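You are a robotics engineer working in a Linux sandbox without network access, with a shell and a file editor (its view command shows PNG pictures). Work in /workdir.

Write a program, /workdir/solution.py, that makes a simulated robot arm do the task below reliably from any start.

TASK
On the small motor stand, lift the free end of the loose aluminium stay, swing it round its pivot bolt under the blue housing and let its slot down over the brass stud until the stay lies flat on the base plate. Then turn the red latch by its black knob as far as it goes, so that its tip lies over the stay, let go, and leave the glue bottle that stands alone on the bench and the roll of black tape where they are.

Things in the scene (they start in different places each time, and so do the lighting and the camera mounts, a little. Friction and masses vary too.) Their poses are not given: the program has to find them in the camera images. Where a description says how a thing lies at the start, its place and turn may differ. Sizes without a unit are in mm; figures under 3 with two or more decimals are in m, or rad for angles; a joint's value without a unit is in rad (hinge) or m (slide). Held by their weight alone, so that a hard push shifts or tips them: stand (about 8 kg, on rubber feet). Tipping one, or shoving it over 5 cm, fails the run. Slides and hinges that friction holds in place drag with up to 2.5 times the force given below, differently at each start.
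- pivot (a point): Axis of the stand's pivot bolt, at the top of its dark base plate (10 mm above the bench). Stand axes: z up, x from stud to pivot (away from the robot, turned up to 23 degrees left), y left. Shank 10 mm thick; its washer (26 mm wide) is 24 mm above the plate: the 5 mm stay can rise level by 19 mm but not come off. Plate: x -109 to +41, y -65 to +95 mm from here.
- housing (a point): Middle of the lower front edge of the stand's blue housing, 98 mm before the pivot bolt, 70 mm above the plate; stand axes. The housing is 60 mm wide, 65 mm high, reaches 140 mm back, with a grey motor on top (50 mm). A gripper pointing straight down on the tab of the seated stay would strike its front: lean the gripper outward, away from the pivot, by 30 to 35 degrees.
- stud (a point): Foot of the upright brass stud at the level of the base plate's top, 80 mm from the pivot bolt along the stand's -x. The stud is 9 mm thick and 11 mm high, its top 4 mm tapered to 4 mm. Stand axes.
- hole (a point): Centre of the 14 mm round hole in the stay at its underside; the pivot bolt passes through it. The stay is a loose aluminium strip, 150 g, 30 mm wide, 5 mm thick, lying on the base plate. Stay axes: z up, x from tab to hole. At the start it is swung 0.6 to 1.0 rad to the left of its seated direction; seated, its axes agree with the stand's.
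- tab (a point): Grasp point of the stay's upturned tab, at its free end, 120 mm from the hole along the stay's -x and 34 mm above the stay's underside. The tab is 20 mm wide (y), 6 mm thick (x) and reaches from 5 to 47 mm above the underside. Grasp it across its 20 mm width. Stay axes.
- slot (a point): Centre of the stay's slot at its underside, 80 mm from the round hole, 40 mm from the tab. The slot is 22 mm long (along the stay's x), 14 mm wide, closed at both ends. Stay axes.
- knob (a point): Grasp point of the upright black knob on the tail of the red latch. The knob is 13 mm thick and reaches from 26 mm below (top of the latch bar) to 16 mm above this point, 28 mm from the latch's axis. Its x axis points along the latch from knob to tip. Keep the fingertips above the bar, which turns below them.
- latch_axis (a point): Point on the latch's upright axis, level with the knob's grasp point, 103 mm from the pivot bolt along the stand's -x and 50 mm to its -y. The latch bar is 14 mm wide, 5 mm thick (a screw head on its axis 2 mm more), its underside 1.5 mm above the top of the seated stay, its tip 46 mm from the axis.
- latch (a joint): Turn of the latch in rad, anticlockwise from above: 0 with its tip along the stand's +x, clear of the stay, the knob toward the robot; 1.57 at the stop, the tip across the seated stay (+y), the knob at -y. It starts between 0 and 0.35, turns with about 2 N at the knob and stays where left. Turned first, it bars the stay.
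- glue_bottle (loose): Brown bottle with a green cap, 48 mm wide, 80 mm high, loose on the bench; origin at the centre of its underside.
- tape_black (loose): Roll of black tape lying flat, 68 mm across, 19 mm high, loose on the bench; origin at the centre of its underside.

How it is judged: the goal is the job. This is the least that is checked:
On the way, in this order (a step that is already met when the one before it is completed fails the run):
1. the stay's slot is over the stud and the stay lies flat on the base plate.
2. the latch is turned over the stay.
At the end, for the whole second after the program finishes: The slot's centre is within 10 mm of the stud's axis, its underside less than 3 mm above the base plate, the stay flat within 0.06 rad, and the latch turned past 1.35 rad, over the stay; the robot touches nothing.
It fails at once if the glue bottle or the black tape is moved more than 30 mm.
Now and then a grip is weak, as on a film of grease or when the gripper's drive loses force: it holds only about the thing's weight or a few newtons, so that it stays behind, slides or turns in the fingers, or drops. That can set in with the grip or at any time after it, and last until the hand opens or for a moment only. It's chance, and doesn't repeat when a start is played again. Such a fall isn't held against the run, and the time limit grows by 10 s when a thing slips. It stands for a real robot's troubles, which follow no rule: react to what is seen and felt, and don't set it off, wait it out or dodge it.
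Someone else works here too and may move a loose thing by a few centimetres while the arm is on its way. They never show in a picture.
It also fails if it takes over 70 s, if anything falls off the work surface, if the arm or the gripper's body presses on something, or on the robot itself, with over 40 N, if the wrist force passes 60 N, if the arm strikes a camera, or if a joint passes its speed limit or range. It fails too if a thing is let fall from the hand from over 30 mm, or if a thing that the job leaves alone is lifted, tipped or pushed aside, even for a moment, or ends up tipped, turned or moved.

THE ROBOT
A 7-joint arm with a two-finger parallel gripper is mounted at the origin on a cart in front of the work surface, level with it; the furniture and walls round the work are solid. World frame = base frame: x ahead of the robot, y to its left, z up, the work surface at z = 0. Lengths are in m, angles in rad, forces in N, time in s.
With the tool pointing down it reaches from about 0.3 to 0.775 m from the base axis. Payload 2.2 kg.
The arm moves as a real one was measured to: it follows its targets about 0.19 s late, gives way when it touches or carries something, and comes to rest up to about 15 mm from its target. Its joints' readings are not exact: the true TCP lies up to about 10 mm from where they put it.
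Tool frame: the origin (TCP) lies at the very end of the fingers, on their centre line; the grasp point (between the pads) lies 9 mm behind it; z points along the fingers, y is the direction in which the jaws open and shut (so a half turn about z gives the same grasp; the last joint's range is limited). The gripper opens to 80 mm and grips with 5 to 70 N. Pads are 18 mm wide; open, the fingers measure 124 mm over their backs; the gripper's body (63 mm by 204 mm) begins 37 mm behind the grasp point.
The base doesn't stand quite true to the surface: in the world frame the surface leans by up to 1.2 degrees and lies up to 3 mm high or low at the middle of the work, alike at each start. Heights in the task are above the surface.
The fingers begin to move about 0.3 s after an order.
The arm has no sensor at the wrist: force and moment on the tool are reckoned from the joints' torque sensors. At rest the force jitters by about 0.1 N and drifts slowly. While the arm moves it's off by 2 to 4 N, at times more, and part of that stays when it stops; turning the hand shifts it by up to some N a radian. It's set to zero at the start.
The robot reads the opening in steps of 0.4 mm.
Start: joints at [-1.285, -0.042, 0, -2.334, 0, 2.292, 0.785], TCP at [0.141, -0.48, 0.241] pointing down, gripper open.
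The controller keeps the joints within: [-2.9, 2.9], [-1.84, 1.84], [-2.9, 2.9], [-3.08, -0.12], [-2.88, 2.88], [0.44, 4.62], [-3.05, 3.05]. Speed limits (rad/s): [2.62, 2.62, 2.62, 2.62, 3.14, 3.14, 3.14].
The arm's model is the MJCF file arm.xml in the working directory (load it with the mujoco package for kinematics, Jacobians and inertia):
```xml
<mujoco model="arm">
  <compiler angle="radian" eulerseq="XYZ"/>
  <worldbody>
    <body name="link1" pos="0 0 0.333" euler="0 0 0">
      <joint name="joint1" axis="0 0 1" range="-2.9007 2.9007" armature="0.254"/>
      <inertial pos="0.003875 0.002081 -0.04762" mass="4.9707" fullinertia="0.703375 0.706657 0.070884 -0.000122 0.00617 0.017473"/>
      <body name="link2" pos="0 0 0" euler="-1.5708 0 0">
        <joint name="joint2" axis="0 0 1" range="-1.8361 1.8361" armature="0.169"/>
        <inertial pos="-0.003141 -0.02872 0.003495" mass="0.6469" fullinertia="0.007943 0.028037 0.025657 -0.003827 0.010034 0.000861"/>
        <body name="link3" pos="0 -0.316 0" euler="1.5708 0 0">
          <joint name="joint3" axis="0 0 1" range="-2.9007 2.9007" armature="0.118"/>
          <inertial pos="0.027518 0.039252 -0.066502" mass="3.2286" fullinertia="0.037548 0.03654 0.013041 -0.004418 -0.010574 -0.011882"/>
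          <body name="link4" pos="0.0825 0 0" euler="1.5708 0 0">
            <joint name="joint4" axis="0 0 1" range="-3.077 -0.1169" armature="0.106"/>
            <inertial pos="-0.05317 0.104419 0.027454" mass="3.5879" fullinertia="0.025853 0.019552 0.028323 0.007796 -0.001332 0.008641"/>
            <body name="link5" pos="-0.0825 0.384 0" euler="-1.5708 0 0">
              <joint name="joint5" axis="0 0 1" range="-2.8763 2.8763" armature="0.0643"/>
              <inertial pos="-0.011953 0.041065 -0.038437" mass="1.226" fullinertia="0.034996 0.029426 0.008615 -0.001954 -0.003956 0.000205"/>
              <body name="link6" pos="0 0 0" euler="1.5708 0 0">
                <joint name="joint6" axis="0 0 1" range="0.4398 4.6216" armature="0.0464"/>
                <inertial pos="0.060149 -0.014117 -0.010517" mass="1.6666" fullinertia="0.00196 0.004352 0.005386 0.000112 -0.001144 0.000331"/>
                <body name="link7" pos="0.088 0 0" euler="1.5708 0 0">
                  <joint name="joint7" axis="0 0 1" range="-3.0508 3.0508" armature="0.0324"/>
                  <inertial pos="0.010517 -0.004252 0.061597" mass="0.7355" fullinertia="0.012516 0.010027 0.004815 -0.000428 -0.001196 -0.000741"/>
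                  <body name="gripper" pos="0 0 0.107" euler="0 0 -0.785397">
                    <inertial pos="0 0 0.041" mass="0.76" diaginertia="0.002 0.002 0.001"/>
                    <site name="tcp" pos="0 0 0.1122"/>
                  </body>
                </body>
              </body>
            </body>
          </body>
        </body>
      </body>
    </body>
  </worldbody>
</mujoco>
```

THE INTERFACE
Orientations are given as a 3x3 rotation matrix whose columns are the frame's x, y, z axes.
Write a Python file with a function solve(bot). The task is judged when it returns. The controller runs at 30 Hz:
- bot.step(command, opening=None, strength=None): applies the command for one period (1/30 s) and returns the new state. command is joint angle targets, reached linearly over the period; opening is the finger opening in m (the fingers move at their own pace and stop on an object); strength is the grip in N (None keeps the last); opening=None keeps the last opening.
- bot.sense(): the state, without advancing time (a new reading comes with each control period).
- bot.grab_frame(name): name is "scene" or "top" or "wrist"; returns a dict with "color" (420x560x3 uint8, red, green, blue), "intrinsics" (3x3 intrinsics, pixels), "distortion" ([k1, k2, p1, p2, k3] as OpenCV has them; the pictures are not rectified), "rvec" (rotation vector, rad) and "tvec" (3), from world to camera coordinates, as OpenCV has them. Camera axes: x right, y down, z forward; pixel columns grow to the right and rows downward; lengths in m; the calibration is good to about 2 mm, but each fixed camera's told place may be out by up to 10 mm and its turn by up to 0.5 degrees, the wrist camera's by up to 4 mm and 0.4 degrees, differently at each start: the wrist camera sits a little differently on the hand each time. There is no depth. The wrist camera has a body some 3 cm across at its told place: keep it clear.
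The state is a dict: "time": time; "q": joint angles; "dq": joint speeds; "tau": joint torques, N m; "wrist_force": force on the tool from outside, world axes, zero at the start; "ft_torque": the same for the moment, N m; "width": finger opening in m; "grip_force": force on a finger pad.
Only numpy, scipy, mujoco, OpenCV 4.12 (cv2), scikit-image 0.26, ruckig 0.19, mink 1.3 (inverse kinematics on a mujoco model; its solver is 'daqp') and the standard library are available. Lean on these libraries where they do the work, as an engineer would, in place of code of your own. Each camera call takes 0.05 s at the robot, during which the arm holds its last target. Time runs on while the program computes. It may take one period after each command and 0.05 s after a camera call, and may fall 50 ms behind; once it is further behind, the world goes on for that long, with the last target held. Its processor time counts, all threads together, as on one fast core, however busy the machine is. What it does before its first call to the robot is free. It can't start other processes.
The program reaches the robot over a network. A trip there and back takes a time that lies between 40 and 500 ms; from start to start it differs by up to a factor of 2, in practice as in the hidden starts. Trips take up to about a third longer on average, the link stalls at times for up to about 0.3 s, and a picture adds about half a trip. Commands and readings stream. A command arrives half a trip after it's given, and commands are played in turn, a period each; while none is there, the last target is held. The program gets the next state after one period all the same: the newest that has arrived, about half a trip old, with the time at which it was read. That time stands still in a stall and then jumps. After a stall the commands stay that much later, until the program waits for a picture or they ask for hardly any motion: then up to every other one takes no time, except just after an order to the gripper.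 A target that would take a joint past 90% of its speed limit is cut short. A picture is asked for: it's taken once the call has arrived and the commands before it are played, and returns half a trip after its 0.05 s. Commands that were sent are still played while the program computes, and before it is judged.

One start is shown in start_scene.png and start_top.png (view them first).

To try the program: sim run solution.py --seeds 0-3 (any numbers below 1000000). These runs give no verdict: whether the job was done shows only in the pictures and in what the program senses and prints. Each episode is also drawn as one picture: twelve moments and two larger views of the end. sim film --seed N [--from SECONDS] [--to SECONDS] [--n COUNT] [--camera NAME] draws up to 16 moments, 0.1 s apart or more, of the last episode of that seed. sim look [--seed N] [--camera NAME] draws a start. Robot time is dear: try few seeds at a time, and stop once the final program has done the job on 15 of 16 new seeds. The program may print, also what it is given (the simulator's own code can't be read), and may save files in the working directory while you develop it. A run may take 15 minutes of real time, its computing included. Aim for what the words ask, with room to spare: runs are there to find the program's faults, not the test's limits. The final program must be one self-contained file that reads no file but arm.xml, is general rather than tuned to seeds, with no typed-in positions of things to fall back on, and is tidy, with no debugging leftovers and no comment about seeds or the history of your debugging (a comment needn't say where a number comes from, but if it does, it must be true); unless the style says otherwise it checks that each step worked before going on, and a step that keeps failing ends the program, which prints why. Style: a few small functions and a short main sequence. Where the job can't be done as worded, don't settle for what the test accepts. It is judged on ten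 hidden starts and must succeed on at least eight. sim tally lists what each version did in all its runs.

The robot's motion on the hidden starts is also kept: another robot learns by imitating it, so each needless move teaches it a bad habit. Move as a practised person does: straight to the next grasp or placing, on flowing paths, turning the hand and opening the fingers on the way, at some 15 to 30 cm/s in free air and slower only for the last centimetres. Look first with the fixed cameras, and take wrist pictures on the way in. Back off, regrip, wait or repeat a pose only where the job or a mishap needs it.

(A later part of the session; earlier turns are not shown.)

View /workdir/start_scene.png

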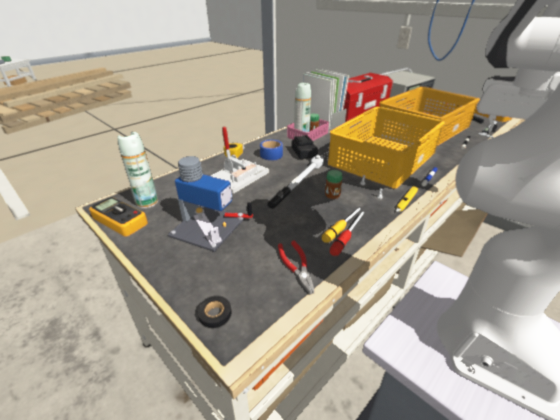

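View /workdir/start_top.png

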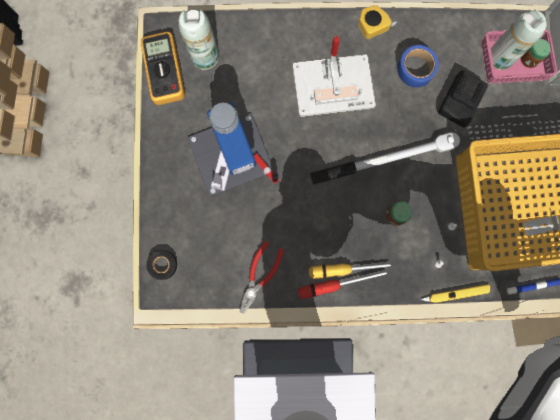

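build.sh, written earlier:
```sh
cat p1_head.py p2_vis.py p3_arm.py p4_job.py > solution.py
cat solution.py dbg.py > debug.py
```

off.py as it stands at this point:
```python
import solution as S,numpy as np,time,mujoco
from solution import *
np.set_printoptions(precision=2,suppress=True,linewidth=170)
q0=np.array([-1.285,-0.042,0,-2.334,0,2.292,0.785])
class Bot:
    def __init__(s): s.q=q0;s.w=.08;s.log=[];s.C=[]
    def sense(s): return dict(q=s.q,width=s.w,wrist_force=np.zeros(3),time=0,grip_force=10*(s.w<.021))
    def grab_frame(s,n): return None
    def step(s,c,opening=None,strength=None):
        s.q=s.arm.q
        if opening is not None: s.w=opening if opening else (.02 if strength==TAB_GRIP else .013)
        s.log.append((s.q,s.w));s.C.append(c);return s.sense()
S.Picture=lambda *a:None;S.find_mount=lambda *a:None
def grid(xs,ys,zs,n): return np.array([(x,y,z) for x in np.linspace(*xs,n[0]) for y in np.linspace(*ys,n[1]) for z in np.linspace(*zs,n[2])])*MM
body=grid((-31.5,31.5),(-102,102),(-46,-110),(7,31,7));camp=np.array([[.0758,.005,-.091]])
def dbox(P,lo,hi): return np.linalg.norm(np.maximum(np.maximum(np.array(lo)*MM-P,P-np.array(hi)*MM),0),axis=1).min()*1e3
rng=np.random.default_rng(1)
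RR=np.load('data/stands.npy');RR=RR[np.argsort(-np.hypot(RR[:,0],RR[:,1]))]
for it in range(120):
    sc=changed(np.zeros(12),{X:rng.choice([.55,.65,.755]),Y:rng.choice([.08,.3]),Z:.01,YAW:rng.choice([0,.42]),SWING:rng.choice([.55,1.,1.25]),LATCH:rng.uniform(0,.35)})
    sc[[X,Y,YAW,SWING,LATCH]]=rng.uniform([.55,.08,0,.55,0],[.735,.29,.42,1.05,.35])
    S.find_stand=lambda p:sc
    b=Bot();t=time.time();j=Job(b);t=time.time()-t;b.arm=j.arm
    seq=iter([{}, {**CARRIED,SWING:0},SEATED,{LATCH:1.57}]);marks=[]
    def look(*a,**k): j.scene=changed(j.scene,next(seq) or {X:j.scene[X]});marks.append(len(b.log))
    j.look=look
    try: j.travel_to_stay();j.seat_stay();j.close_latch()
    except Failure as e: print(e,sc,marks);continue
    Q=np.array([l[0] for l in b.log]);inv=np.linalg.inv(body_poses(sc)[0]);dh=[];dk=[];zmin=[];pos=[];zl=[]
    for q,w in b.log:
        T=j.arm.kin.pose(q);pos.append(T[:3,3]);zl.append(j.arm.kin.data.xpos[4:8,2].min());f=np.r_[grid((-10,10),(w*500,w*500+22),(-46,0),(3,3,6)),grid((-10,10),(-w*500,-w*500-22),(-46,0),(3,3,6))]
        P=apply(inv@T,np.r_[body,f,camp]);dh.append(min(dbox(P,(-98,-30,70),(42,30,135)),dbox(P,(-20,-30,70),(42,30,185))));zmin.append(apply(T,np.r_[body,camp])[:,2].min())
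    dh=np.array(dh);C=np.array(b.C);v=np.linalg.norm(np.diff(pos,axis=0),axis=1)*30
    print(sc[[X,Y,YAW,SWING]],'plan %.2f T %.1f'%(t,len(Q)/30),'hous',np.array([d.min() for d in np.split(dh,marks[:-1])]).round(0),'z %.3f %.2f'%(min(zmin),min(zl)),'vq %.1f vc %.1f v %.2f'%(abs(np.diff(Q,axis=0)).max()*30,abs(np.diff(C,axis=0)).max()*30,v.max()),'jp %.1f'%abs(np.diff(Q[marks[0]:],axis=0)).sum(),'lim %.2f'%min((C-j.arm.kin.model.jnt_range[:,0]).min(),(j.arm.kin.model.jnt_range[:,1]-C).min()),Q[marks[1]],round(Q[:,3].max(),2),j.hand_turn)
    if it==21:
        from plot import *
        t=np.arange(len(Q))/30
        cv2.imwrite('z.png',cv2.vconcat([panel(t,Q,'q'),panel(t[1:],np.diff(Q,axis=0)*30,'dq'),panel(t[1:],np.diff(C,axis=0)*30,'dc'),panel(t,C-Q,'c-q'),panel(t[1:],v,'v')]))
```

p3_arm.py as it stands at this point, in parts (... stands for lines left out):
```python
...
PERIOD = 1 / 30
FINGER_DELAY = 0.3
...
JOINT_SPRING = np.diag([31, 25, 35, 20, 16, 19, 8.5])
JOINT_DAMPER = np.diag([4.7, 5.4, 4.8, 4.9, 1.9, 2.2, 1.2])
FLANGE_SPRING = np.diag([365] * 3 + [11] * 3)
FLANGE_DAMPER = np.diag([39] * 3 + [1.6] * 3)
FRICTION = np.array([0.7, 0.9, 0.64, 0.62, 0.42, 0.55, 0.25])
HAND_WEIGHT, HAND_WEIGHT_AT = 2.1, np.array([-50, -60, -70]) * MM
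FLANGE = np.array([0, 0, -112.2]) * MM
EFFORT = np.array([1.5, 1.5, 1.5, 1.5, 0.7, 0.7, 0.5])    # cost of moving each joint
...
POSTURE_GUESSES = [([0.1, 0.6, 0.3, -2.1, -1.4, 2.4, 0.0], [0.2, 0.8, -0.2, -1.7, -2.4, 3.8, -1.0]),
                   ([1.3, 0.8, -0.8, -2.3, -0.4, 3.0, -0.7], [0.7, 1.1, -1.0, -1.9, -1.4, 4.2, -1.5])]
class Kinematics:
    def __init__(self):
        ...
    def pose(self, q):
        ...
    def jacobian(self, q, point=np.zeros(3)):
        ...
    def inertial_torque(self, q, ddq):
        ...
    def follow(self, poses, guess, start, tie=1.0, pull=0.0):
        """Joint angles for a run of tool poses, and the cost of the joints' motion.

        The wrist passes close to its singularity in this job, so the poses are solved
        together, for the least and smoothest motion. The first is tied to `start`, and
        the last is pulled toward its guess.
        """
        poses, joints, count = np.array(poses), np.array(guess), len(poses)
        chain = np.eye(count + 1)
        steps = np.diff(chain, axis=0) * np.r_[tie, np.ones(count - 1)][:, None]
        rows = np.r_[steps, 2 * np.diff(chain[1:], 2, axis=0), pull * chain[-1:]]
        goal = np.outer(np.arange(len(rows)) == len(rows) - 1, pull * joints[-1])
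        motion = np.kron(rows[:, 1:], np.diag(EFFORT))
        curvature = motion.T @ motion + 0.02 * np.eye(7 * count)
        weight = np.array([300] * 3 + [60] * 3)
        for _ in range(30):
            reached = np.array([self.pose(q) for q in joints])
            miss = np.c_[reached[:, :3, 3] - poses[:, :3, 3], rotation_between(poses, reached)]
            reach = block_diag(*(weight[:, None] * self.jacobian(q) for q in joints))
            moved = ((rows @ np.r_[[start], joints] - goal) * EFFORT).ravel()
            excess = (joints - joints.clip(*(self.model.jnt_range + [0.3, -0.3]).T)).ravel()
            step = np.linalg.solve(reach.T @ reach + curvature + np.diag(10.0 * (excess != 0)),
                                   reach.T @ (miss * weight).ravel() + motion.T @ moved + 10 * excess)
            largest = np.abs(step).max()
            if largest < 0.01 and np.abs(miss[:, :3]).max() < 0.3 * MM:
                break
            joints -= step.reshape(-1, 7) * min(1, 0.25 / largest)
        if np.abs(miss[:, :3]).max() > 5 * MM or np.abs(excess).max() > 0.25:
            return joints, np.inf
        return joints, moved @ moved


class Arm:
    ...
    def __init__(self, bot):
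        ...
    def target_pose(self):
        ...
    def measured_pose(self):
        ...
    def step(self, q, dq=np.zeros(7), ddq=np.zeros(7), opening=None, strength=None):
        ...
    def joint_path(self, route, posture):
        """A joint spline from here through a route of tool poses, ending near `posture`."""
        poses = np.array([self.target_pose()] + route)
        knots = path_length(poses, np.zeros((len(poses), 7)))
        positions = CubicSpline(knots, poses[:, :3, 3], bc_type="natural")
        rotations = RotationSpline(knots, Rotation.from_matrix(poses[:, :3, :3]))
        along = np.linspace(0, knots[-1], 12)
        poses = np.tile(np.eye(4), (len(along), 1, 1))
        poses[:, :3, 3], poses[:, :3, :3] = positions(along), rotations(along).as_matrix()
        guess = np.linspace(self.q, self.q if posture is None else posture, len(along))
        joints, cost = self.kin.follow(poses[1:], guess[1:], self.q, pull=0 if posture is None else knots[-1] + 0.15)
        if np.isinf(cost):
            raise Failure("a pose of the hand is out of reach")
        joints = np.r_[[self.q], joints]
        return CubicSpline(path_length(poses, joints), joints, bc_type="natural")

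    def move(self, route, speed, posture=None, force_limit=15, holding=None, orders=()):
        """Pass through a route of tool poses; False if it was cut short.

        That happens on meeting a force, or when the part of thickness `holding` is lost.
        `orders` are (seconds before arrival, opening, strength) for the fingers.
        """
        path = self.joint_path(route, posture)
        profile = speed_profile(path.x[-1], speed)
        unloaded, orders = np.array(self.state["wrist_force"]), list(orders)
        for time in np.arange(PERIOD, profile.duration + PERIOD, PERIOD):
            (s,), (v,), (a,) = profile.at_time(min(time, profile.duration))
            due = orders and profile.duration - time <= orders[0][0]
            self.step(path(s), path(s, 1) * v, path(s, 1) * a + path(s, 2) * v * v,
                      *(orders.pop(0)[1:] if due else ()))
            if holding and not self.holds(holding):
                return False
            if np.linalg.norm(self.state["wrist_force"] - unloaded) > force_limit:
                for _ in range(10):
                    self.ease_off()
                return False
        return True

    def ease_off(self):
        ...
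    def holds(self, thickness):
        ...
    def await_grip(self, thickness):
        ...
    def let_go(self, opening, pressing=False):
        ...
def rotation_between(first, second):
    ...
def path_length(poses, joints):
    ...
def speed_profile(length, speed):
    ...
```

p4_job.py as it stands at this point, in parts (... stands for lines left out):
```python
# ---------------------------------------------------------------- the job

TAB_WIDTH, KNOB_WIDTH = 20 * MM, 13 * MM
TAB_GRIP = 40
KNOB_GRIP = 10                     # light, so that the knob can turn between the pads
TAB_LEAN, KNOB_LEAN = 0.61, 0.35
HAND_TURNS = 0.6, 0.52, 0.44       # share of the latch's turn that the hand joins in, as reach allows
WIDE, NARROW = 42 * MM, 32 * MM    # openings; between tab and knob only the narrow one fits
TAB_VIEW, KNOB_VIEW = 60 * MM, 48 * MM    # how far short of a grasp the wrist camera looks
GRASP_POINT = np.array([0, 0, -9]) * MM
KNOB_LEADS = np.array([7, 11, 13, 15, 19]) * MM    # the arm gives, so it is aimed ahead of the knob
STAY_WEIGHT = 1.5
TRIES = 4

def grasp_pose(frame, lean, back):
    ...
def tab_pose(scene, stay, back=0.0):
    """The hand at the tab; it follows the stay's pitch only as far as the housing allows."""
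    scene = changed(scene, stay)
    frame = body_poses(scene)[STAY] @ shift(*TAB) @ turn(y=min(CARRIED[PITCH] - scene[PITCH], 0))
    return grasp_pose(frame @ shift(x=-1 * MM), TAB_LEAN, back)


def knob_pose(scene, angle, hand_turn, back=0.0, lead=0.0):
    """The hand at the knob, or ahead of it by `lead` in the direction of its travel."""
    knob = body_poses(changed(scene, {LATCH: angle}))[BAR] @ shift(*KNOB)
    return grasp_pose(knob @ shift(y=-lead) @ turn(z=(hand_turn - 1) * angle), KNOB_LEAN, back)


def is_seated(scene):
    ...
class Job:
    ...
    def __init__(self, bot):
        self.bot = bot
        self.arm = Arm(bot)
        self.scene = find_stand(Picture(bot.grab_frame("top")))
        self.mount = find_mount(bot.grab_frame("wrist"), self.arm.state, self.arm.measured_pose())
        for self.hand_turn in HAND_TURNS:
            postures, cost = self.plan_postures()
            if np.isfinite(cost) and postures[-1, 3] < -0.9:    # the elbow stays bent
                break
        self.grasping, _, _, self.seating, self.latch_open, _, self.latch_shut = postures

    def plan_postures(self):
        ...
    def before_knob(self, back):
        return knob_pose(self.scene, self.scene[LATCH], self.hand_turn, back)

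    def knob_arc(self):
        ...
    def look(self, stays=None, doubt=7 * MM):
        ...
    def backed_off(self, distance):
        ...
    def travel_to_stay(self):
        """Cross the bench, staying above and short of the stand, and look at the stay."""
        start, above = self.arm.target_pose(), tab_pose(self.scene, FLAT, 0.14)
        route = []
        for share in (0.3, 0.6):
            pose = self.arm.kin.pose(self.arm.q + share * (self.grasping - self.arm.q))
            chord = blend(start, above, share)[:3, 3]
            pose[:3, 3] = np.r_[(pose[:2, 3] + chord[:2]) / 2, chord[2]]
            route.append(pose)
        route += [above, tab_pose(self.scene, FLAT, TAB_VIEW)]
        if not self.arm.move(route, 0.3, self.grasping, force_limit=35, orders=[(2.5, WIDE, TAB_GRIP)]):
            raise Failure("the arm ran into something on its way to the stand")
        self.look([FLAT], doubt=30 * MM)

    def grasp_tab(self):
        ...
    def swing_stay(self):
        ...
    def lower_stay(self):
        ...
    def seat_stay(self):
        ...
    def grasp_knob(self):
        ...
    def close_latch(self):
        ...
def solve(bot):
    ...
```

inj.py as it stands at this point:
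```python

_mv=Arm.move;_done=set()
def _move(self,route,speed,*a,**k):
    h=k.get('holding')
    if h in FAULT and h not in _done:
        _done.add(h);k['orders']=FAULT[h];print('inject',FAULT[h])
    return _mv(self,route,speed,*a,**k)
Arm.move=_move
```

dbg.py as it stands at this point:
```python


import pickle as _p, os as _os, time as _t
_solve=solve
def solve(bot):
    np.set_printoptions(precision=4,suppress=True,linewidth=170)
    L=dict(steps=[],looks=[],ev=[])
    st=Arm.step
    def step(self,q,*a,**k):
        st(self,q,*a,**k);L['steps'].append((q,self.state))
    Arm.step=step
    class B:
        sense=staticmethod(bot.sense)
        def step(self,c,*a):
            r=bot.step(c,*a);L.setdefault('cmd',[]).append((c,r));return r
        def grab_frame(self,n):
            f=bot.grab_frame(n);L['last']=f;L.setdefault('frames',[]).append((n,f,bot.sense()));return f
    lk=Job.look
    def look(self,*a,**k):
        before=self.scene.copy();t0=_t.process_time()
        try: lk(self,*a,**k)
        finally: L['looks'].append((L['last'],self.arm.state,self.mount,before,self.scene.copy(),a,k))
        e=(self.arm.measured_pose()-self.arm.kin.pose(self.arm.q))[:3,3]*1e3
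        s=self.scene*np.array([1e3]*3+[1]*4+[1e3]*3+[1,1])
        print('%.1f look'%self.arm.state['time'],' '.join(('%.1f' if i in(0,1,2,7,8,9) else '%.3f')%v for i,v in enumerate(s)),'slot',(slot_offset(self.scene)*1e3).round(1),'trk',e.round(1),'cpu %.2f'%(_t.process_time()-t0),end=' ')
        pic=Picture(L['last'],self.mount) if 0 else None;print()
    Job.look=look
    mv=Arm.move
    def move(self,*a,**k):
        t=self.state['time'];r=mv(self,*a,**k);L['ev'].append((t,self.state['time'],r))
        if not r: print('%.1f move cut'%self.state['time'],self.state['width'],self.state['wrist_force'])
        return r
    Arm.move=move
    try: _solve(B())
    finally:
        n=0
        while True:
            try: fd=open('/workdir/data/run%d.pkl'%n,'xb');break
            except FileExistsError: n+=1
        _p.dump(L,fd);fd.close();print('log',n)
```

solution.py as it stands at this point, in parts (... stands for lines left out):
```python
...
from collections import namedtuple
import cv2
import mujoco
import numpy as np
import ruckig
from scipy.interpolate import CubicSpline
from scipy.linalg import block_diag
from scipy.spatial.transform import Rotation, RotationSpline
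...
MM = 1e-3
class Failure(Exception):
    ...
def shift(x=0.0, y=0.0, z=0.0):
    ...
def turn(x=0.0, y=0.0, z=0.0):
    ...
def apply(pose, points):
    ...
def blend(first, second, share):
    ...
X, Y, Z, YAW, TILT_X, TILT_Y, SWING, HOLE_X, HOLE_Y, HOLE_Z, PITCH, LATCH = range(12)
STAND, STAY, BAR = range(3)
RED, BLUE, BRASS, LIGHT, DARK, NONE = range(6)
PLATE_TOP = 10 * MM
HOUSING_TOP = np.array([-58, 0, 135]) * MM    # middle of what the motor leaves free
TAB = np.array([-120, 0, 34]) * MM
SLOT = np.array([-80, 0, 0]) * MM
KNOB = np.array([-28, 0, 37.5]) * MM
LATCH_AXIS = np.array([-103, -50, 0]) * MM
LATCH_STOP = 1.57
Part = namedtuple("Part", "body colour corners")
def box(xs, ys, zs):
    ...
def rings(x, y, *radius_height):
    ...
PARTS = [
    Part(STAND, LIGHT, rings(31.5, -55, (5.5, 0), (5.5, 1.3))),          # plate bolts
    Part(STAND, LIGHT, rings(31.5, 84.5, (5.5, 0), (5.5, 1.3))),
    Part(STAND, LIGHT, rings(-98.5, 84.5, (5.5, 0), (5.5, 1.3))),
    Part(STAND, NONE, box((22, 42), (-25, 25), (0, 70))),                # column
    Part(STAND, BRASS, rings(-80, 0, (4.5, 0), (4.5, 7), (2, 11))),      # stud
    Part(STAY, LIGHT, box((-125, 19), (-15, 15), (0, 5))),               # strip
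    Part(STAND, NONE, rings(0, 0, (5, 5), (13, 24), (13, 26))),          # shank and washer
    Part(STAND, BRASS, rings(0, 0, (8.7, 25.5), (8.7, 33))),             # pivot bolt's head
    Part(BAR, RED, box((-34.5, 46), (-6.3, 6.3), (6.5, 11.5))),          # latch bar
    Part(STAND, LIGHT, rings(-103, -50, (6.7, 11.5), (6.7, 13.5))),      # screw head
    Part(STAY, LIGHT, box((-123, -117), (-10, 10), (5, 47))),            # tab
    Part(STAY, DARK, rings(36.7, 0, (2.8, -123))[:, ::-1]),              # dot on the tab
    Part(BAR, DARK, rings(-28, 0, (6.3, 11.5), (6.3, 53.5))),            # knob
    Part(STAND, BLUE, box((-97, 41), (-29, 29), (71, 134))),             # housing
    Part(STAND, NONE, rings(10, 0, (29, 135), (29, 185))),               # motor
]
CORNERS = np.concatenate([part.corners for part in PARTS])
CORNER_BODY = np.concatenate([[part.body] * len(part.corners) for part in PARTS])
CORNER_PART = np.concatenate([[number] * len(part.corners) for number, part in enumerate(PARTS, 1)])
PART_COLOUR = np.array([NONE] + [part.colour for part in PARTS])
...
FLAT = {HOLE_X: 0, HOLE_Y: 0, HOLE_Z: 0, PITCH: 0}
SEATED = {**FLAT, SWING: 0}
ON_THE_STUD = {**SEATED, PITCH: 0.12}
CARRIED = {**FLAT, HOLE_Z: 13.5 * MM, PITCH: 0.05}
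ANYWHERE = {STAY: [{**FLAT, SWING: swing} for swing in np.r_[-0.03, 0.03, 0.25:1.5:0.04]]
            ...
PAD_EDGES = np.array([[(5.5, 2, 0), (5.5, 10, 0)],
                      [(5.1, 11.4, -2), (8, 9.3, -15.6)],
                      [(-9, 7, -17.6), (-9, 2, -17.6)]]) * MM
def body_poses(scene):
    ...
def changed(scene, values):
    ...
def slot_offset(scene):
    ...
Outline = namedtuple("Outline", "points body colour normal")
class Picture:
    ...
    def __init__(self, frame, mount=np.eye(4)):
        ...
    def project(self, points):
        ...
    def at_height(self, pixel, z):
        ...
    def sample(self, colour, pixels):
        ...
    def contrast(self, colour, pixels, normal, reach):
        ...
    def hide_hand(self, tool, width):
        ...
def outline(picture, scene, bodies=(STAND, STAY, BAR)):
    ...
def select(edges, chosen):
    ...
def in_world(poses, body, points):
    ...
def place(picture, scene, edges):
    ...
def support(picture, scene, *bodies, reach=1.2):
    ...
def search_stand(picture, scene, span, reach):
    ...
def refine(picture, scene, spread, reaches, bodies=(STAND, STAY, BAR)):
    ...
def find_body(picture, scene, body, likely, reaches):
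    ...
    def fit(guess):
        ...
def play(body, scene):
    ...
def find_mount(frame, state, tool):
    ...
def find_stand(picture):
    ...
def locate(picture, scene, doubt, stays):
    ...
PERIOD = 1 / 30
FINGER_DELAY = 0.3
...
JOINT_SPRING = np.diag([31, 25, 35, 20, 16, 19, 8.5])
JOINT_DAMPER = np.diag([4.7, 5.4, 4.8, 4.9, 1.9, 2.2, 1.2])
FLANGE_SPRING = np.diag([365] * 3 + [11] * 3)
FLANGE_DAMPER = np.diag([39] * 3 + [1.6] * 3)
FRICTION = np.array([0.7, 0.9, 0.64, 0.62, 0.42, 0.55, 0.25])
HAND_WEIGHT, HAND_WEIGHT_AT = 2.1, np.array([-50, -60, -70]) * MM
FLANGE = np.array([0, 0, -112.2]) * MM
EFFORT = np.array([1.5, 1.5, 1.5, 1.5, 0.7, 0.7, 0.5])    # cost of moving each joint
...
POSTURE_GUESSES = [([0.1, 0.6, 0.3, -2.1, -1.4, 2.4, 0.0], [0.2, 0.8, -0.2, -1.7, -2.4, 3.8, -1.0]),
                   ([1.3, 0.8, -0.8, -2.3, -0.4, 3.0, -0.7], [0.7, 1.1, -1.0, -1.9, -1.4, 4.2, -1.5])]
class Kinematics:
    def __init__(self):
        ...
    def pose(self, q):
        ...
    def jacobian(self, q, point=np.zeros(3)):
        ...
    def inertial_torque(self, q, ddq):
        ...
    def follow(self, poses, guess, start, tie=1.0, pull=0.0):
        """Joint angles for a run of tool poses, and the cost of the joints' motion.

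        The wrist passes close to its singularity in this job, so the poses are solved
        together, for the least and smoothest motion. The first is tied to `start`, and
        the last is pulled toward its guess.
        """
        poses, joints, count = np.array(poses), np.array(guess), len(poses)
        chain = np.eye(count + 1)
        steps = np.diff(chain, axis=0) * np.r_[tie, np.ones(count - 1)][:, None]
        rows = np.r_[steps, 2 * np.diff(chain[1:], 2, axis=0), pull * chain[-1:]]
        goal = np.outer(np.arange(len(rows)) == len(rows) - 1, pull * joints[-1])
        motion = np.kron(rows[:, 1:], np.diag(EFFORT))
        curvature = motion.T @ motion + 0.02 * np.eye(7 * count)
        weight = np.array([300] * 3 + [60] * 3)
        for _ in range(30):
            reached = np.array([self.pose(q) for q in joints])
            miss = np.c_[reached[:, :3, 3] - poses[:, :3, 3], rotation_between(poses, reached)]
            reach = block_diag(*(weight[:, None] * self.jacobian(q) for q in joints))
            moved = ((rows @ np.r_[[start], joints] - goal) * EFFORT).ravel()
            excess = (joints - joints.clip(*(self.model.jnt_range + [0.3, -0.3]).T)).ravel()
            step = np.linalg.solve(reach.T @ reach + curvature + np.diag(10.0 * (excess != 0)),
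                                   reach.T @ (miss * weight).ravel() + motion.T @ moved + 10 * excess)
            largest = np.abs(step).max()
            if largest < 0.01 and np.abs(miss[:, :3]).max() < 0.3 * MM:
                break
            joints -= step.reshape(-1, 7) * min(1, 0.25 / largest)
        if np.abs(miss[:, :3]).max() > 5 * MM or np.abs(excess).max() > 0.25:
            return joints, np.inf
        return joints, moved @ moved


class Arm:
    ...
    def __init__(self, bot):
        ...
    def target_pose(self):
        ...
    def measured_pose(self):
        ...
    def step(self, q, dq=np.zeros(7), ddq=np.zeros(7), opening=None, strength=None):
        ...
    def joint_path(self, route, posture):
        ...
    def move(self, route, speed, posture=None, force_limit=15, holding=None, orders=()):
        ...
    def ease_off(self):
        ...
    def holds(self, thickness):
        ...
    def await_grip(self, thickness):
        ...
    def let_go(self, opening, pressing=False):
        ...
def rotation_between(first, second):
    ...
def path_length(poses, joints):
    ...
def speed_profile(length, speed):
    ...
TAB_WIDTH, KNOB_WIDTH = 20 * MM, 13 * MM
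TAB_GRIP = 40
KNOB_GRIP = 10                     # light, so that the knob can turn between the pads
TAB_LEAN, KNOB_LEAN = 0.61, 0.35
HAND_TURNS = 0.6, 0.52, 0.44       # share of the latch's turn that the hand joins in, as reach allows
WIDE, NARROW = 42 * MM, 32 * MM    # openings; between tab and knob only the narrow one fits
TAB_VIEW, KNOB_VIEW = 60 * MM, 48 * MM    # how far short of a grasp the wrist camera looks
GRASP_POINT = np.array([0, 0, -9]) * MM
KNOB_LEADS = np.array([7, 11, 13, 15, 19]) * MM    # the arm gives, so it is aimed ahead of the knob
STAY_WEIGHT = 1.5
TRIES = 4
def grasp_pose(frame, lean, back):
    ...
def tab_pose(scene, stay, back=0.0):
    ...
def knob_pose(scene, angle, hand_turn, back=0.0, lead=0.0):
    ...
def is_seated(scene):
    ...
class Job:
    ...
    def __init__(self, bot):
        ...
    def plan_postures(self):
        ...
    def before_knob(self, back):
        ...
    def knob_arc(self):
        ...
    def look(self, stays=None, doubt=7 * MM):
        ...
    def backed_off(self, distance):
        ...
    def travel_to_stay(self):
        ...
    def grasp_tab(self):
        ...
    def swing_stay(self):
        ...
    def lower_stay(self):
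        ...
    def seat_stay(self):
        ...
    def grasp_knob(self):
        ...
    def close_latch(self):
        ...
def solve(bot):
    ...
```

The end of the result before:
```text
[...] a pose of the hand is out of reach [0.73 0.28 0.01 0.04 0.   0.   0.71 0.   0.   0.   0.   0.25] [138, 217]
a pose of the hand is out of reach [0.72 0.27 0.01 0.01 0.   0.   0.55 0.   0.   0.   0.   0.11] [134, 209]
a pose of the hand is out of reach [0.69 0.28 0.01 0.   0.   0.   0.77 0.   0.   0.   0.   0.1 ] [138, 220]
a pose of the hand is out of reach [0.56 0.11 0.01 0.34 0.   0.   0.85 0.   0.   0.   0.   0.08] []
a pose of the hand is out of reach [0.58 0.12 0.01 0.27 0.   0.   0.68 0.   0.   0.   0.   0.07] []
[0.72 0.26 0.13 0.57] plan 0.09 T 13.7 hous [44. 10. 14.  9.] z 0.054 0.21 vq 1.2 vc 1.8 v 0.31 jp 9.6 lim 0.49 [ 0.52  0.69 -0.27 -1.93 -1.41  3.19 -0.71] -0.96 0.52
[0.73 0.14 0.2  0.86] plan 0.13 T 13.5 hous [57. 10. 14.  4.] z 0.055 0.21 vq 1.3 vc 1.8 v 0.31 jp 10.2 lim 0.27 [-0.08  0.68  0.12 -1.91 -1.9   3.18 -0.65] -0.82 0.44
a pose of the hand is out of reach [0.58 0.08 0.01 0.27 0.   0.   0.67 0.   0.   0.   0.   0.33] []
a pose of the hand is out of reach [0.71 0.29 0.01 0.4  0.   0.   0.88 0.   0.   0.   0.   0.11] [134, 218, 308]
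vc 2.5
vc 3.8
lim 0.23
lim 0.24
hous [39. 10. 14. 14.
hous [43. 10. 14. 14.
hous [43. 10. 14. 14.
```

```bash
cd /workdir; sed 's/^            return joints, np.inf/            print("FAIL",count,_,np.abs(miss[:,:3]).max(1)*1e3,largest,"\\n",np.r_[[start],joints][[0,1,count\/\/2,-2,-1]],"\\n goal",guess[-1]) if count>7 else 0\n&/' solution.py > sol_d.py; sed 's/import solution as S/import sol_d as S/; s/from solution/from sol_d/' off.py > off_d.py; OMP_NUM_THREADS=1 python off_d.py | grep -A7 FAIL | head -130
```

```text
FAIL 11 29 [0.03 0.06 0.05 1.05 7.62 4.9  2.18 1.65 0.78 0.31 0.19] 1.208703906434441 
 [[-1.28 -0.04  0.   -2.33  0.    2.29  0.79]
 [-1.07 -0.12 -0.06 -2.46 -0.07  2.34  0.6 ]
 [ 0.69 -0.33 -1.14 -2.62 -0.83  2.39  0.35]
 [ 2.12  0.57 -1.45 -2.75  0.08  3.1  -1.27]
 [ 1.61  0.65 -1.07 -2.64 -0.11  3.28 -1.11]] 
 goal [ 1.37  0.81 -0.95 -2.5  -0.39  3.38 -0.85]
a pose of the hand is out of reach [0.6  0.11 0.01 0.41 0.   0.   0.81 0.   0.   0.   0.   0.04] []
--
FAIL 11 29 [0.01 0.01 0.02 0.04 0.08 0.14 0.24 0.42 0.68 2.21 8.06] 0.12686976516359139 
 [[ 0.68  1.17 -0.98 -1.53 -1.68  4.04 -0.45]
 [ 0.66  1.19 -0.98 -1.5  -1.67  4.07 -0.49]
 [ 0.55  1.29 -1.   -1.29 -1.66  4.19 -0.63]
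 [ 0.36  1.47 -1.05 -0.78 -1.67  4.35 -0.63]
 [ 0.31  1.5  -1.07 -0.66 -1.66  4.36 -0.61]] 
 goal [ 0.29  1.55 -1.13 -0.59 -1.6   4.39 -0.57]
a pose of the hand is out of reach [0.73 0.19 0.01 0.33 0.   0.   0.81 0.   0.   0.   0.   0.21] [125, 208, 288]
FAIL 11 29 [ 1.12  5.24 16.32 38.74 37.84 17.81 13.64  9.07  5.27  2.29  0.21] 1.3131666537584186 
 [[-1.28 -0.04  0.   -2.33  0.    2.29  0.79]
 [-0.78 -0.12 -0.34 -2.45 -0.15  2.37  0.64]
 [ 1.39  0.12 -1.88 -2.67 -0.57  2.77  0.08]
 [ 1.78  0.47 -1.43 -2.7  -0.57  3.29 -1.06]
 [ 1.33  0.68 -1.04 -2.53 -0.56  3.45 -1.01]] 
 goal [ 1.18  0.88 -0.96 -2.36 -0.68  3.53 -0.82]
a pose of the hand is out of reach [0.66 0.11 0.01 0.4  0.   0.   0.63 0.   0.   0.   0.   0.18] []
--
FAIL 11 29 [ 1.47  4.98 12.32 31.37 35.72 22.47 14.03  9.43  6.3   3.95  0.89] 1.3760382097140542 
 [[-1.28 -0.04  0.   -2.33  0.    2.29  0.79]
 [-1.04 -0.13 -0.08 -2.47 -0.08  2.34  0.61]
 [ 1.6   0.43 -1.84 -2.75  0.31  2.6  -0.41]
 [ 2.37  0.59 -1.52 -2.8   0.09  3.04 -1.17]
 [ 1.84  0.65 -1.12 -2.69 -0.1   3.25 -1.04]] 
 goal [ 1.58  0.81 -1.   -2.56 -0.45  3.36 -0.72]
a pose of the hand is out of reach [0.56 0.17 0.01 0.29 0.   0.   0.63 0.   0.   0.   0.   0.13] []
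--
FAIL 11 29 [ 1.67  5.95 16.85 47.35 49.27 33.62 21.99 13.06  8.87  5.83  1.5 ] 1.3516628162508564 
 [[-1.28 -0.04  0.   -2.33  0.    2.29  0.79]
 [-1.   -0.12 -0.14 -2.46 -0.06  2.33  0.6 ]
 [ 1.51  0.36 -1.85 -2.74  0.29  2.56 -0.41]
 [ 2.31  0.59 -1.55 -2.85  0.11  3.06 -1.17]
 [ 1.78  0.65 -1.14 -2.75 -0.03  3.27 -1.07]] 
 goal [ 1.49  0.78 -0.95 -2.64 -0.17  3.39 -0.95]
a pose of the hand is out of reach [0.55 0.09 0.01 0.41 0.   0.   0.87 0.   0.   0.   0.   0.33] []
--
FAIL 11 29 [ 0.5   1.98  6.32 29.67 23.89 10.17  5.6   3.24  1.69  0.89  0.08] 0.23012232628171905 
 [[-1.28 -0.04  0.   -2.33  0.    2.29  0.79]
 [-1.09 -0.13 -0.04 -2.47 -0.08  2.35  0.6 ]
 [ 1.87  0.37 -2.22 -2.77  0.06  2.61 -0.32]
 [ 2.4   0.53 -1.72 -2.94 -0.25  3.23 -1.12]
 [ 1.78  0.68 -1.23 -2.79 -0.42  3.46 -0.93]] 
 goal [ 1.55  0.9  -1.07 -2.64 -0.54  3.6  -0.76]
a pose of the hand is out of reach [0.55 0.14 0.01 0.33 0.   0.   0.56 0.   0.   0.   0.   0.06] []
--
FAIL 11 29 [0.01 0.07 0.14 0.27 0.46 0.71 1.01 1.34 2.02 4.77 9.65] 0.45336253304882357 
 [[ 0.35  0.94 -0.27 -1.37 -2.56  3.72  0.08]
 [ 0.36  0.96 -0.32 -1.35 -2.47  3.75 -0.04]
 [ 0.39  1.1  -0.51 -1.19 -2.2   3.95 -0.39]
 [ 0.32  1.44 -0.78 -0.58 -1.97  4.27 -0.46]
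 [ 0.24  1.53 -0.85 -0.34 -1.93  4.32 -0.38]] 
 goal [ 0.2   1.44 -0.41 -0.45 -2.38  4.24 -0.37]
a pose of the hand is out of reach [0.72 0.26 0.01 0.39 0.   0.   1.02 0.   0.   0.   0.   0.21] [134, 222, 310]
--
FAIL 11 29 [ 4.17  7.8  15.78 26.26 31.37 30.8  27.59 23.6  19.68 16.2  13.2 ] 0.8643005267042768 
 [[ 0.87  0.85 -0.58 -1.92 -0.96  3.29 -0.82]
 [ 0.89  0.83 -0.61 -1.92 -1.09  3.29 -0.7 ]
 [ 1.02  0.82 -0.82 -1.76 -1.86  3.43  0.11]
 [ 0.97  0.96 -0.93 -1.58 -2.03  3.8   0.26]
 [ 0.94  1.   -0.94 -1.54 -2.04  3.87  0.25]] 
 goal [ 0.95  1.15 -1.02 -1.47 -1.81  3.9   0.14]
a pose of the hand is out of reach [0.73 0.28 0.01 0.04 0.   0.   0.71 0.   0.   0.   0.   0.25] [138, 217]
--
FAIL 11 29 [ 2.63  6.27 10.93 14.67 15.67 14.4  12.38 10.31  8.46  6.9   5.6 ] 0.37985618492926093 
 [[ 0.69  0.75 -0.38 -1.87 -1.6   3.14 -0.29]
 [ 0.82  0.77 -0.53 -1.89 -1.53  3.21 -0.29]
 [ 1.14  0.88 -0.94 -1.86 -1.72  3.49  0.08]
 [ 1.07  0.98 -1.02 -1.69 -1.96  3.81  0.3 ]
 [ 1.03  1.01 -1.02 -1.65 -1.99  3.87  0.31]] 
 goal [ 0.91  1.03 -0.86 -1.56 -2.04  3.77  0.33]
a pose of the hand is out of reach [0.72 0.27 0.01 0.01 0.   0.   0.55 0.   0.   0.   0.   0.11] [134, 209]
--
FAIL 11 29 [ 1.94  5.74 11.87 18.59 22.41 22.38 20.18 17.28 14.45 11.96  9.84] 0.28803511434628726 
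 [[ 0.78  0.72 -0.42 -1.92 -1.66  3.12 -0.17]
 [ 0.92  0.74 -0.57 -1.94 -1.61  3.2  -0.16]
 [ 1.28  0.87 -1.01 -1.97 -1.61  3.49  0.02]
 [ 1.21  0.99 -1.1  -1.81 -1.87  3.82  0.26]
 [ 1.17  1.01 -1.1  -1.77 -1.9   3.88  0.27]] 
 goal [ 1.01  0.99 -0.89 -1.68 -1.99  3.74  0.31]
a pose of the hand is out of reach [0.69 0.28 0.01 0.   0.   0.   0.77 0.   0.   0.   0.   0.1 ] [138, 220]
FAIL 11 29 [ 1.97  6.03 13.37 24.72 44.08 79.81 52.91 36.27 22.93 13.27  4.79] 2.4691628551145848 
 [[-1.28 -0.04  0.   -2.33  0.    2.29  0.79]
 [-0.99 -0.12 -0.14 -2.45 -0.07  2.33  0.61]
 [ 0.59 -0.22 -1.04 -2.69 -0.61  2.42  0.28]
 [ 2.28  0.61 -1.52 -2.8   0.04  3.   -1.04]
 [ 1.8   0.67 -1.13 -2.7   0.01  3.18 -1.03]] 
 goal [ 1.52  0.78 -0.97 -2.58 -0.24  3.29 -0.82]
a pose of the hand is out of reach [0.56 0.11 0.01 0.34 0.   0.   0.85 0.   0.   0.   0.   0.08] []
--
FAIL 11 29 [ 2.33  9.25 26.49 59.58 68.51 43.31 25.77 17.33 11.7   7.26  1.74] 2.976349105322517 
 [[-1.28 -0.04  0.   -2.33  0.    2.29  0.79]
 [-0.9  -0.12 -0.23 -2.46 -0.1   2.34  0.63]
 [ 1.34  0.25 -1.7  -2.74 -0.07  2.68 -0.15]
 [ 2.22  0.57 -1.5  -2.8   0.01  3.08 -1.15]
 [ 1.71  0.65 -1.11 -2.68 -0.15  3.27 -1.02]] 
 goal [ 1.46  0.81 -0.99 -2.54 -0.43  3.37 -0.76]
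a pose of the hand is out of reach [0.58 0.12 0.01 0.27 0.   0.   0.68 0.   0.   0.   0.   0.07] []
--
FAIL 11 29 [ 1.32  4.89 13.52 37.53 38.1  20.45 11.26  7.07  4.97  3.05  0.53] 1.3878058226239587 
 [[-1.28 -0.04  0.   -2.33  0.    2.29  0.79]
 [-0.97 -0.12 -0.16 -2.46 -0.09  2.34  0.61]
 [ 1.63  0.28 -2.02 -2.75  0.03  2.66 -0.29]
 [ 2.2   0.53 -1.62 -2.87 -0.24  3.17 -1.06]
 [ 1.65  0.66 -1.18 -2.73 -0.35  3.37 -0.94]] 
 goal [ 1.4   0.83 -1.   -2.6  -0.4   3.49 -0.86]
a pose of the hand is out of reach [0.58 0.08 0.01 0.27 0.   0.   0.67 0.   0.   0.   0.   0.33] []
--
FAIL 11 29 [ 0.01  0.07  0.15  0.29  0.5   0.78  1.11  1.47  2.61  7.18 14.  ] 0.39166423903762687 
 [[ 0.43  0.95 -0.31 -1.35 -2.56  3.72  0.18]
 [ 0.44  0.98 -0.37 -1.34 -2.44  3.76  0.03]
 [ 0.49  1.13 -0.62 -1.19 -2.09  3.97 -0.38]
 [ 0.43  1.47 -0.98 -0.67 -1.75  4.3  -0.49]
 [ 0.4   1.51 -1.05 -0.56 -1.69  4.33 -0.49]] 
 goal [ 0.28  1.52 -0.62 -0.35 -2.18  4.3  -0.35]
a pose of the hand is out of reach [0.71 0.29 0.01 0.4  0.   0.   0.88 0.   0.   0.   0.   0.11] [134, 218, 308]
```

```bash
cd /workdir; python - <<'E'
s=open('p3_arm.py').read()
s=s.replace("        curvature = motion.T @ motion + 0.02 * np.eye(7 * count)\n","        curvature = motion.T @ motion\n")
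s=s.replace("for _ in range(30):\n            reached","for damping in np.geomspace(0.03, 300, 40):\n            reached").replace("np.diag(10.0 * (excess != 0))","np.diag(damping + 10 * (excess != 0))")
a=s.index('    def move(');b=s.index('        profile = speed_profile(path')
s=s[:a]+'''    def move(self, route, speed, posture=None, **options):
        """Pass through a route of tool poses; False if it was cut short."""
        return self.run(self.joint_path(route, posture), speed, **options)

    def run(self, joints, speed, force_limit=15, holding=None, orders=()):
        """Pass smoothly through joint angles; False if it was cut short.

        That happens on meeting a force, or when the part of thickness `holding` is lost.
        `orders` are (seconds before arrival, opening, strength) for the fingers.
        """
        joints = np.r_[[self.q], joints]
        poses = np.array([self.kin.pose(q) for q in joints])
        path = CubicSpline(path_length(poses, joints), joints, bc_type="natural")
'''+s[b:]
s=s.replace('''        joints = np.r_[[self.q], joints]
        return CubicSpline(path_length(poses, joints), joints, bc_type="natural")
''','''        return joints
''').replace("A joint spline from here through a route","Joint angles along a curve from here through a route")
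s=s.replace("pull=0 if posture is None else knots[-1] + 0.15","pull=0 if posture is None else 0.3")
open('p3_arm.py','w').write(s)

s=open('p4_job.py').read()
a=s.index('        start, above = self.arm.target_pose()');b=s.index('            raise Failure("the arm ran')
s=s[:a]+'''        kin, start = self.arm.kin, self.arm.q
        way_in = [tab_pose(self.scene, FLAT, back) for back in (TAB_VIEW, 0.16)]
        (view, above), cost = kin.follow(way_in, [self.grasping] * 2, self.grasping)
        if np.isinf(cost):
            raise Failure("the stay is out of reach")
        joints = [start + share * (above - start) for share in (0.2, 0.4, 0.6, 0.8, 1)] + [view]
        if not self.arm.run(joints, 0.3, force_limit=35, orders=[(2.5, WIDE, TAB_GRIP)]):
'''+s[b:]
s=s.replace('"""Cross the bench, staying above and short of the stand, and look at the stay."""','"""Cross the bench above the things on it, come down before the tab and look at the stay."""')
s=s.replace("TAB_LEAN, KNOB_LEAN = 0.61, 0.35\n","TAB_LEAN = 0.61\n")
a=s.index('HAND_TURNS =');b=s.index('WIDE, NARROW')
s=s[:a]+s[b:]
s=s.replace("TRIES = 4\n","""TRIES = 4

# Ways to hold the knob, each reaching farther than the one before: the hand's lean, and
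# the share of the latch's turn that the hand joins in.
KNOB_HOLDS = (0.35, 0.6), (0.45, 0.5), (0.55, 0.4)
""")
s=s.replace("angle, hand_turn, back","angle, hold, back").replace("    knob = body_poses(changed","    lean, share = hold\n    knob = body_poses(changed").replace("(hand_turn - 1) * angle), KNOB_LEAN","(share - 1) * angle), lean").replace("self.hand_turn","self.hold").replace("HAND_TURNS","KNOB_HOLDS")
open('p4_job.py','w').write(s)
s=open('off.py').read()
s=s.replace("j.hand_turn)","'q1 %.2f q4 %.2f'%(Q[:,0].max(),Q[:,3].min()),'zt %.3f'%min([p[2] for p in pos if p[1]<0][:marks[0]-30] if 0 else [p[2] for p in pos[:marks[0]] if p[1]<0.05]),j.hold[1])")
open('off.py','w').write(s)
E
sed -i 's/^_mv=Arm.move;/_mv=Arm.move;/' inj.py; sed -i 's/mv=Arm.move/mv=Arm.run/; s/Arm.move=move/Arm.run=move/' dbg.py
cat > sweep.sh <<'E'
sh build.sh; OMP_NUM_THREADS=1 python off.py > off.txt; grep -c . off.txt; grep -v ' 0.6$' off.txt; for k in vc q1 jp T plan v; do grep -o " $k [0-9.]*" off.txt | sort -k2 -n | tail -2|xargs; done; for k in lim zt q4; do grep -o "$k [-0-9.]*" off.txt | sort -k2 -n| head -3|xargs; done;  grep -o 'hous [^]]*' off.txt | sort | head -5
E
sh sweep.sh
```

View /workdir/z.png

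```text
120
[0.73 0.15 0.18 0.96] plan 0.11 T 13.7 hous [19. 10. 14. 12.] z 0.054 0.19 vq 1.3 vc 1.9 v 0.40 jp 10.3 lim 0.27 [ 0.65  0.78 -0.68 -2.04 -1.18  3.58 -0.99] -1.13 q1 1.08 q4 -2.33 zt 0.170 0.5
[0.72 0.09 0.22 0.78] plan 0.10 T 13.1 hous [41. 10. 14. 12.] z 0.054 0.19 vq 1.2 vc 1.6 v 0.39 jp 10.0 lim 0.26 [ 0.62  0.85 -0.79 -2.05 -1.2   3.75 -1.06] -1.02 q1 1.10 q4 -2.33 zt 0.172 0.5
[0.7  0.12 0.34 0.65] plan 0.07 T 12.8 hous [46. 10. 14. 12.] z 0.054 0.19 vq 1.2 vc 1.8 v 0.38 jp 9.5 lim 0.25 [ 0.73  0.9  -0.88 -2.1  -1.16  3.88 -1.12] -1.08 q1 1.30 q4 -2.48 zt 0.176 0.5
[0.73 0.19 0.33 0.81] plan 0.15 T 13.5 hous [41. 10. 14.  9.] z 0.054 0.19 vq 1.0 vc 1.6 v 0.39 jp 9.3 lim 0.28 [ 0.6   0.8  -0.6  -1.94 -1.33  3.6  -0.97] -1.09 q1 1.13 q4 -2.33 zt 0.173 0.4
[0.7  0.22 0.35 1.02] plan 0.11 T 13.9 hous [17. 10. 14. 12.] z 0.054 0.19 vq 1.3 vc 1.9 v 0.40 jp 10.5 lim 0.27 [ 0.78  0.81 -0.73 -2.05 -1.19  3.67 -1.04] -1.07 q1 1.25 q4 -2.33 zt 0.167 0.5
[0.73 0.24 0.14 0.62] plan 0.12 T 13.5 hous [43. 10. 14. 12.] z 0.054 0.20 vq 1.5 vc 1.7 v 0.40 jp 10.2 lim 0.29 [ 0.63  0.71 -0.44 -2.   -1.09  3.32 -1.  ] -1.14 q1 1.01 q4 -2.33 zt 0.179 0.5
[0.73 0.22 0.25 0.58] plan 0.13 T 13.7 hous [44. 10. 14. 12.] z 0.054 0.19 vq 1.3 vc 2.0 v 0.39 jp 10.4 lim 0.27 [ 0.65  0.76 -0.57 -1.97 -1.29  3.49 -0.89] -0.98 q1 1.06 q4 -2.33 zt 0.179 0.5
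[0.7  0.27 0.28 0.63] plan 0.08 T 13.7 hous [44. 10. 14. 12.] z 0.054 0.20 vq 1.4 vc 1.7 v 0.40 jp 9.9 lim 0.29 [ 0.77  0.75 -0.58 -2.01 -1.21  3.46 -0.91] -1.15 q1 1.17 q4 -2.33 zt 0.176 0.5
[0.7  0.16 0.4  0.96] plan 0.14 T 13.3 hous [28. 10. 14.  9.] z 0.054 0.21 vq 0.9 vc 1.5 v 0.40 jp 9.1 lim 0.28 [-0.35  0.7   0.36 -1.96 -2.04  3.19 -0.83] -1.05 q1 -0.17 q4 -2.33 zt 0.163 0.4
[0.72 0.11 0.32 0.71] plan 0.16 T 12.8 hous [48. 10. 14.  9.] z 0.054 0.19 vq 1.0 vc 1.7 v 0.38 jp 8.7 lim 0.27 [ 0.6   0.86 -0.77 -2.01 -1.25  3.79 -1.08] -1.12 q1 1.14 q4 -2.40 zt 0.175 0.4
[0.71 0.12 0.24 0.94] plan 0.08 T 13.3 hous [26. 10. 14. 12.] z 0.054 0.19 vq 1.2 vc 1.9 v 0.39 jp 9.8 lim 0.27 [ 0.68  0.82 -0.77 -2.08 -1.17  3.71 -1.06] -1.12 q1 1.17 q4 -2.33 zt 0.167 0.5
[0.7  0.28 0.38 0.91] plan 0.13 T 13.8 hous [30. 10. 14.  9.] z 0.054 0.21 vq 0.9 vc 1.6 v 0.41 jp 8.7 lim 0.42 [ 0.01  0.69  0.22 -1.92 -1.81  3.12 -0.78] -1.11 q1 0.27 q4 -2.33 zt 0.175 0.4
[0.72 0.26 0.39 1.02] plan 0.13 T 14.3 hous [23. 10. 14.  9.] z 0.054 0.19 vq 1.0 vc 1.9 v 0.41 jp 10.4 lim 0.32 [ 0.59  0.77 -0.49 -1.9  -1.4   3.51 -0.91] -1.04 q1 1.16 q4 -2.33 zt 0.173 0.4
[0.69 0.23 0.36 0.62] plan 0.08 T 13.1 hous [45. 10. 14. 12.] z 0.054 0.19 vq 1.2 vc 2.1 v 0.39 jp 9.2 lim 0.27 [ 0.83  0.83 -0.78 -2.06 -1.19  3.7  -1.01] -1.1 q1 1.27 q4 -2.38 zt 0.175 0.5
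[0.73 0.28 0.04 0.71] plan 0.12 T 14.5 hous [30. 10. 14. 12.] z 0.054 0.21 vq 2.0 vc 17.2 v 0.41 jp 11.5 lim 0.43 [ 0.64  0.72 -0.32 -1.93 -1.02  3.13 -0.92] -1.18 q1 1.08 q4 -2.33 zt 0.187 0.5
[0.72 0.26 0.13 0.57] plan 0.07 T 13.9 hous [44. 10. 14. 12.] z 0.054 0.21 vq 0.9 vc 1.5 v 0.40 jp 8.9 lim 0.59 [ 0.49  0.68 -0.24 -1.93 -1.44  3.18 -0.7 ] -1.18 q1 0.70 q4 -2.33 zt 0.186 0.5
[0.73 0.14 0.2  0.86] plan 0.10 T 13.6 hous [33. 10. 14. 12.] z 0.054 0.19 vq 1.3 vc 1.8 v 0.40 jp 10.4 lim 0.27 [ 0.59  0.78 -0.63 -1.99 -1.25  3.57 -0.96] -0.97 q1 1.05 q4 -2.33 zt 0.172 0.5
[0.71 0.29 0.4  0.88] plan 0.18 T 14.5 hous [37. 10. 14.  9.] z 0.054 0.19 vq 1.1 vc 1.8 v 0.40 jp 10.8 lim 0.34 [ 0.53  0.75 -0.36 -1.87 -1.5   3.42 -0.85] -1.01 q1 1.17 q4 -2.33 zt 0.175 0.4
vc 3.9 vc 17.2
q1 2.52 q1 2.58
jp 11.5 jp 11.6
T 14.5 T 15.0
plan 0.16 plan 0.18
v 0.42 v 0.42
lim 0.12 lim 0.20 lim 0.23
zt 0.047 zt 0.055 zt 0.060
q4 -2.94 q4 -2.87 q4 -2.84
hous [ 0. 10. 14. 14.
hous [ 0. 10. 14. 14.
hous [ 0. 10. 14. 14.
hous [ 0. 10. 14. 14.
hous [ 0. 10. 14. 14.
```

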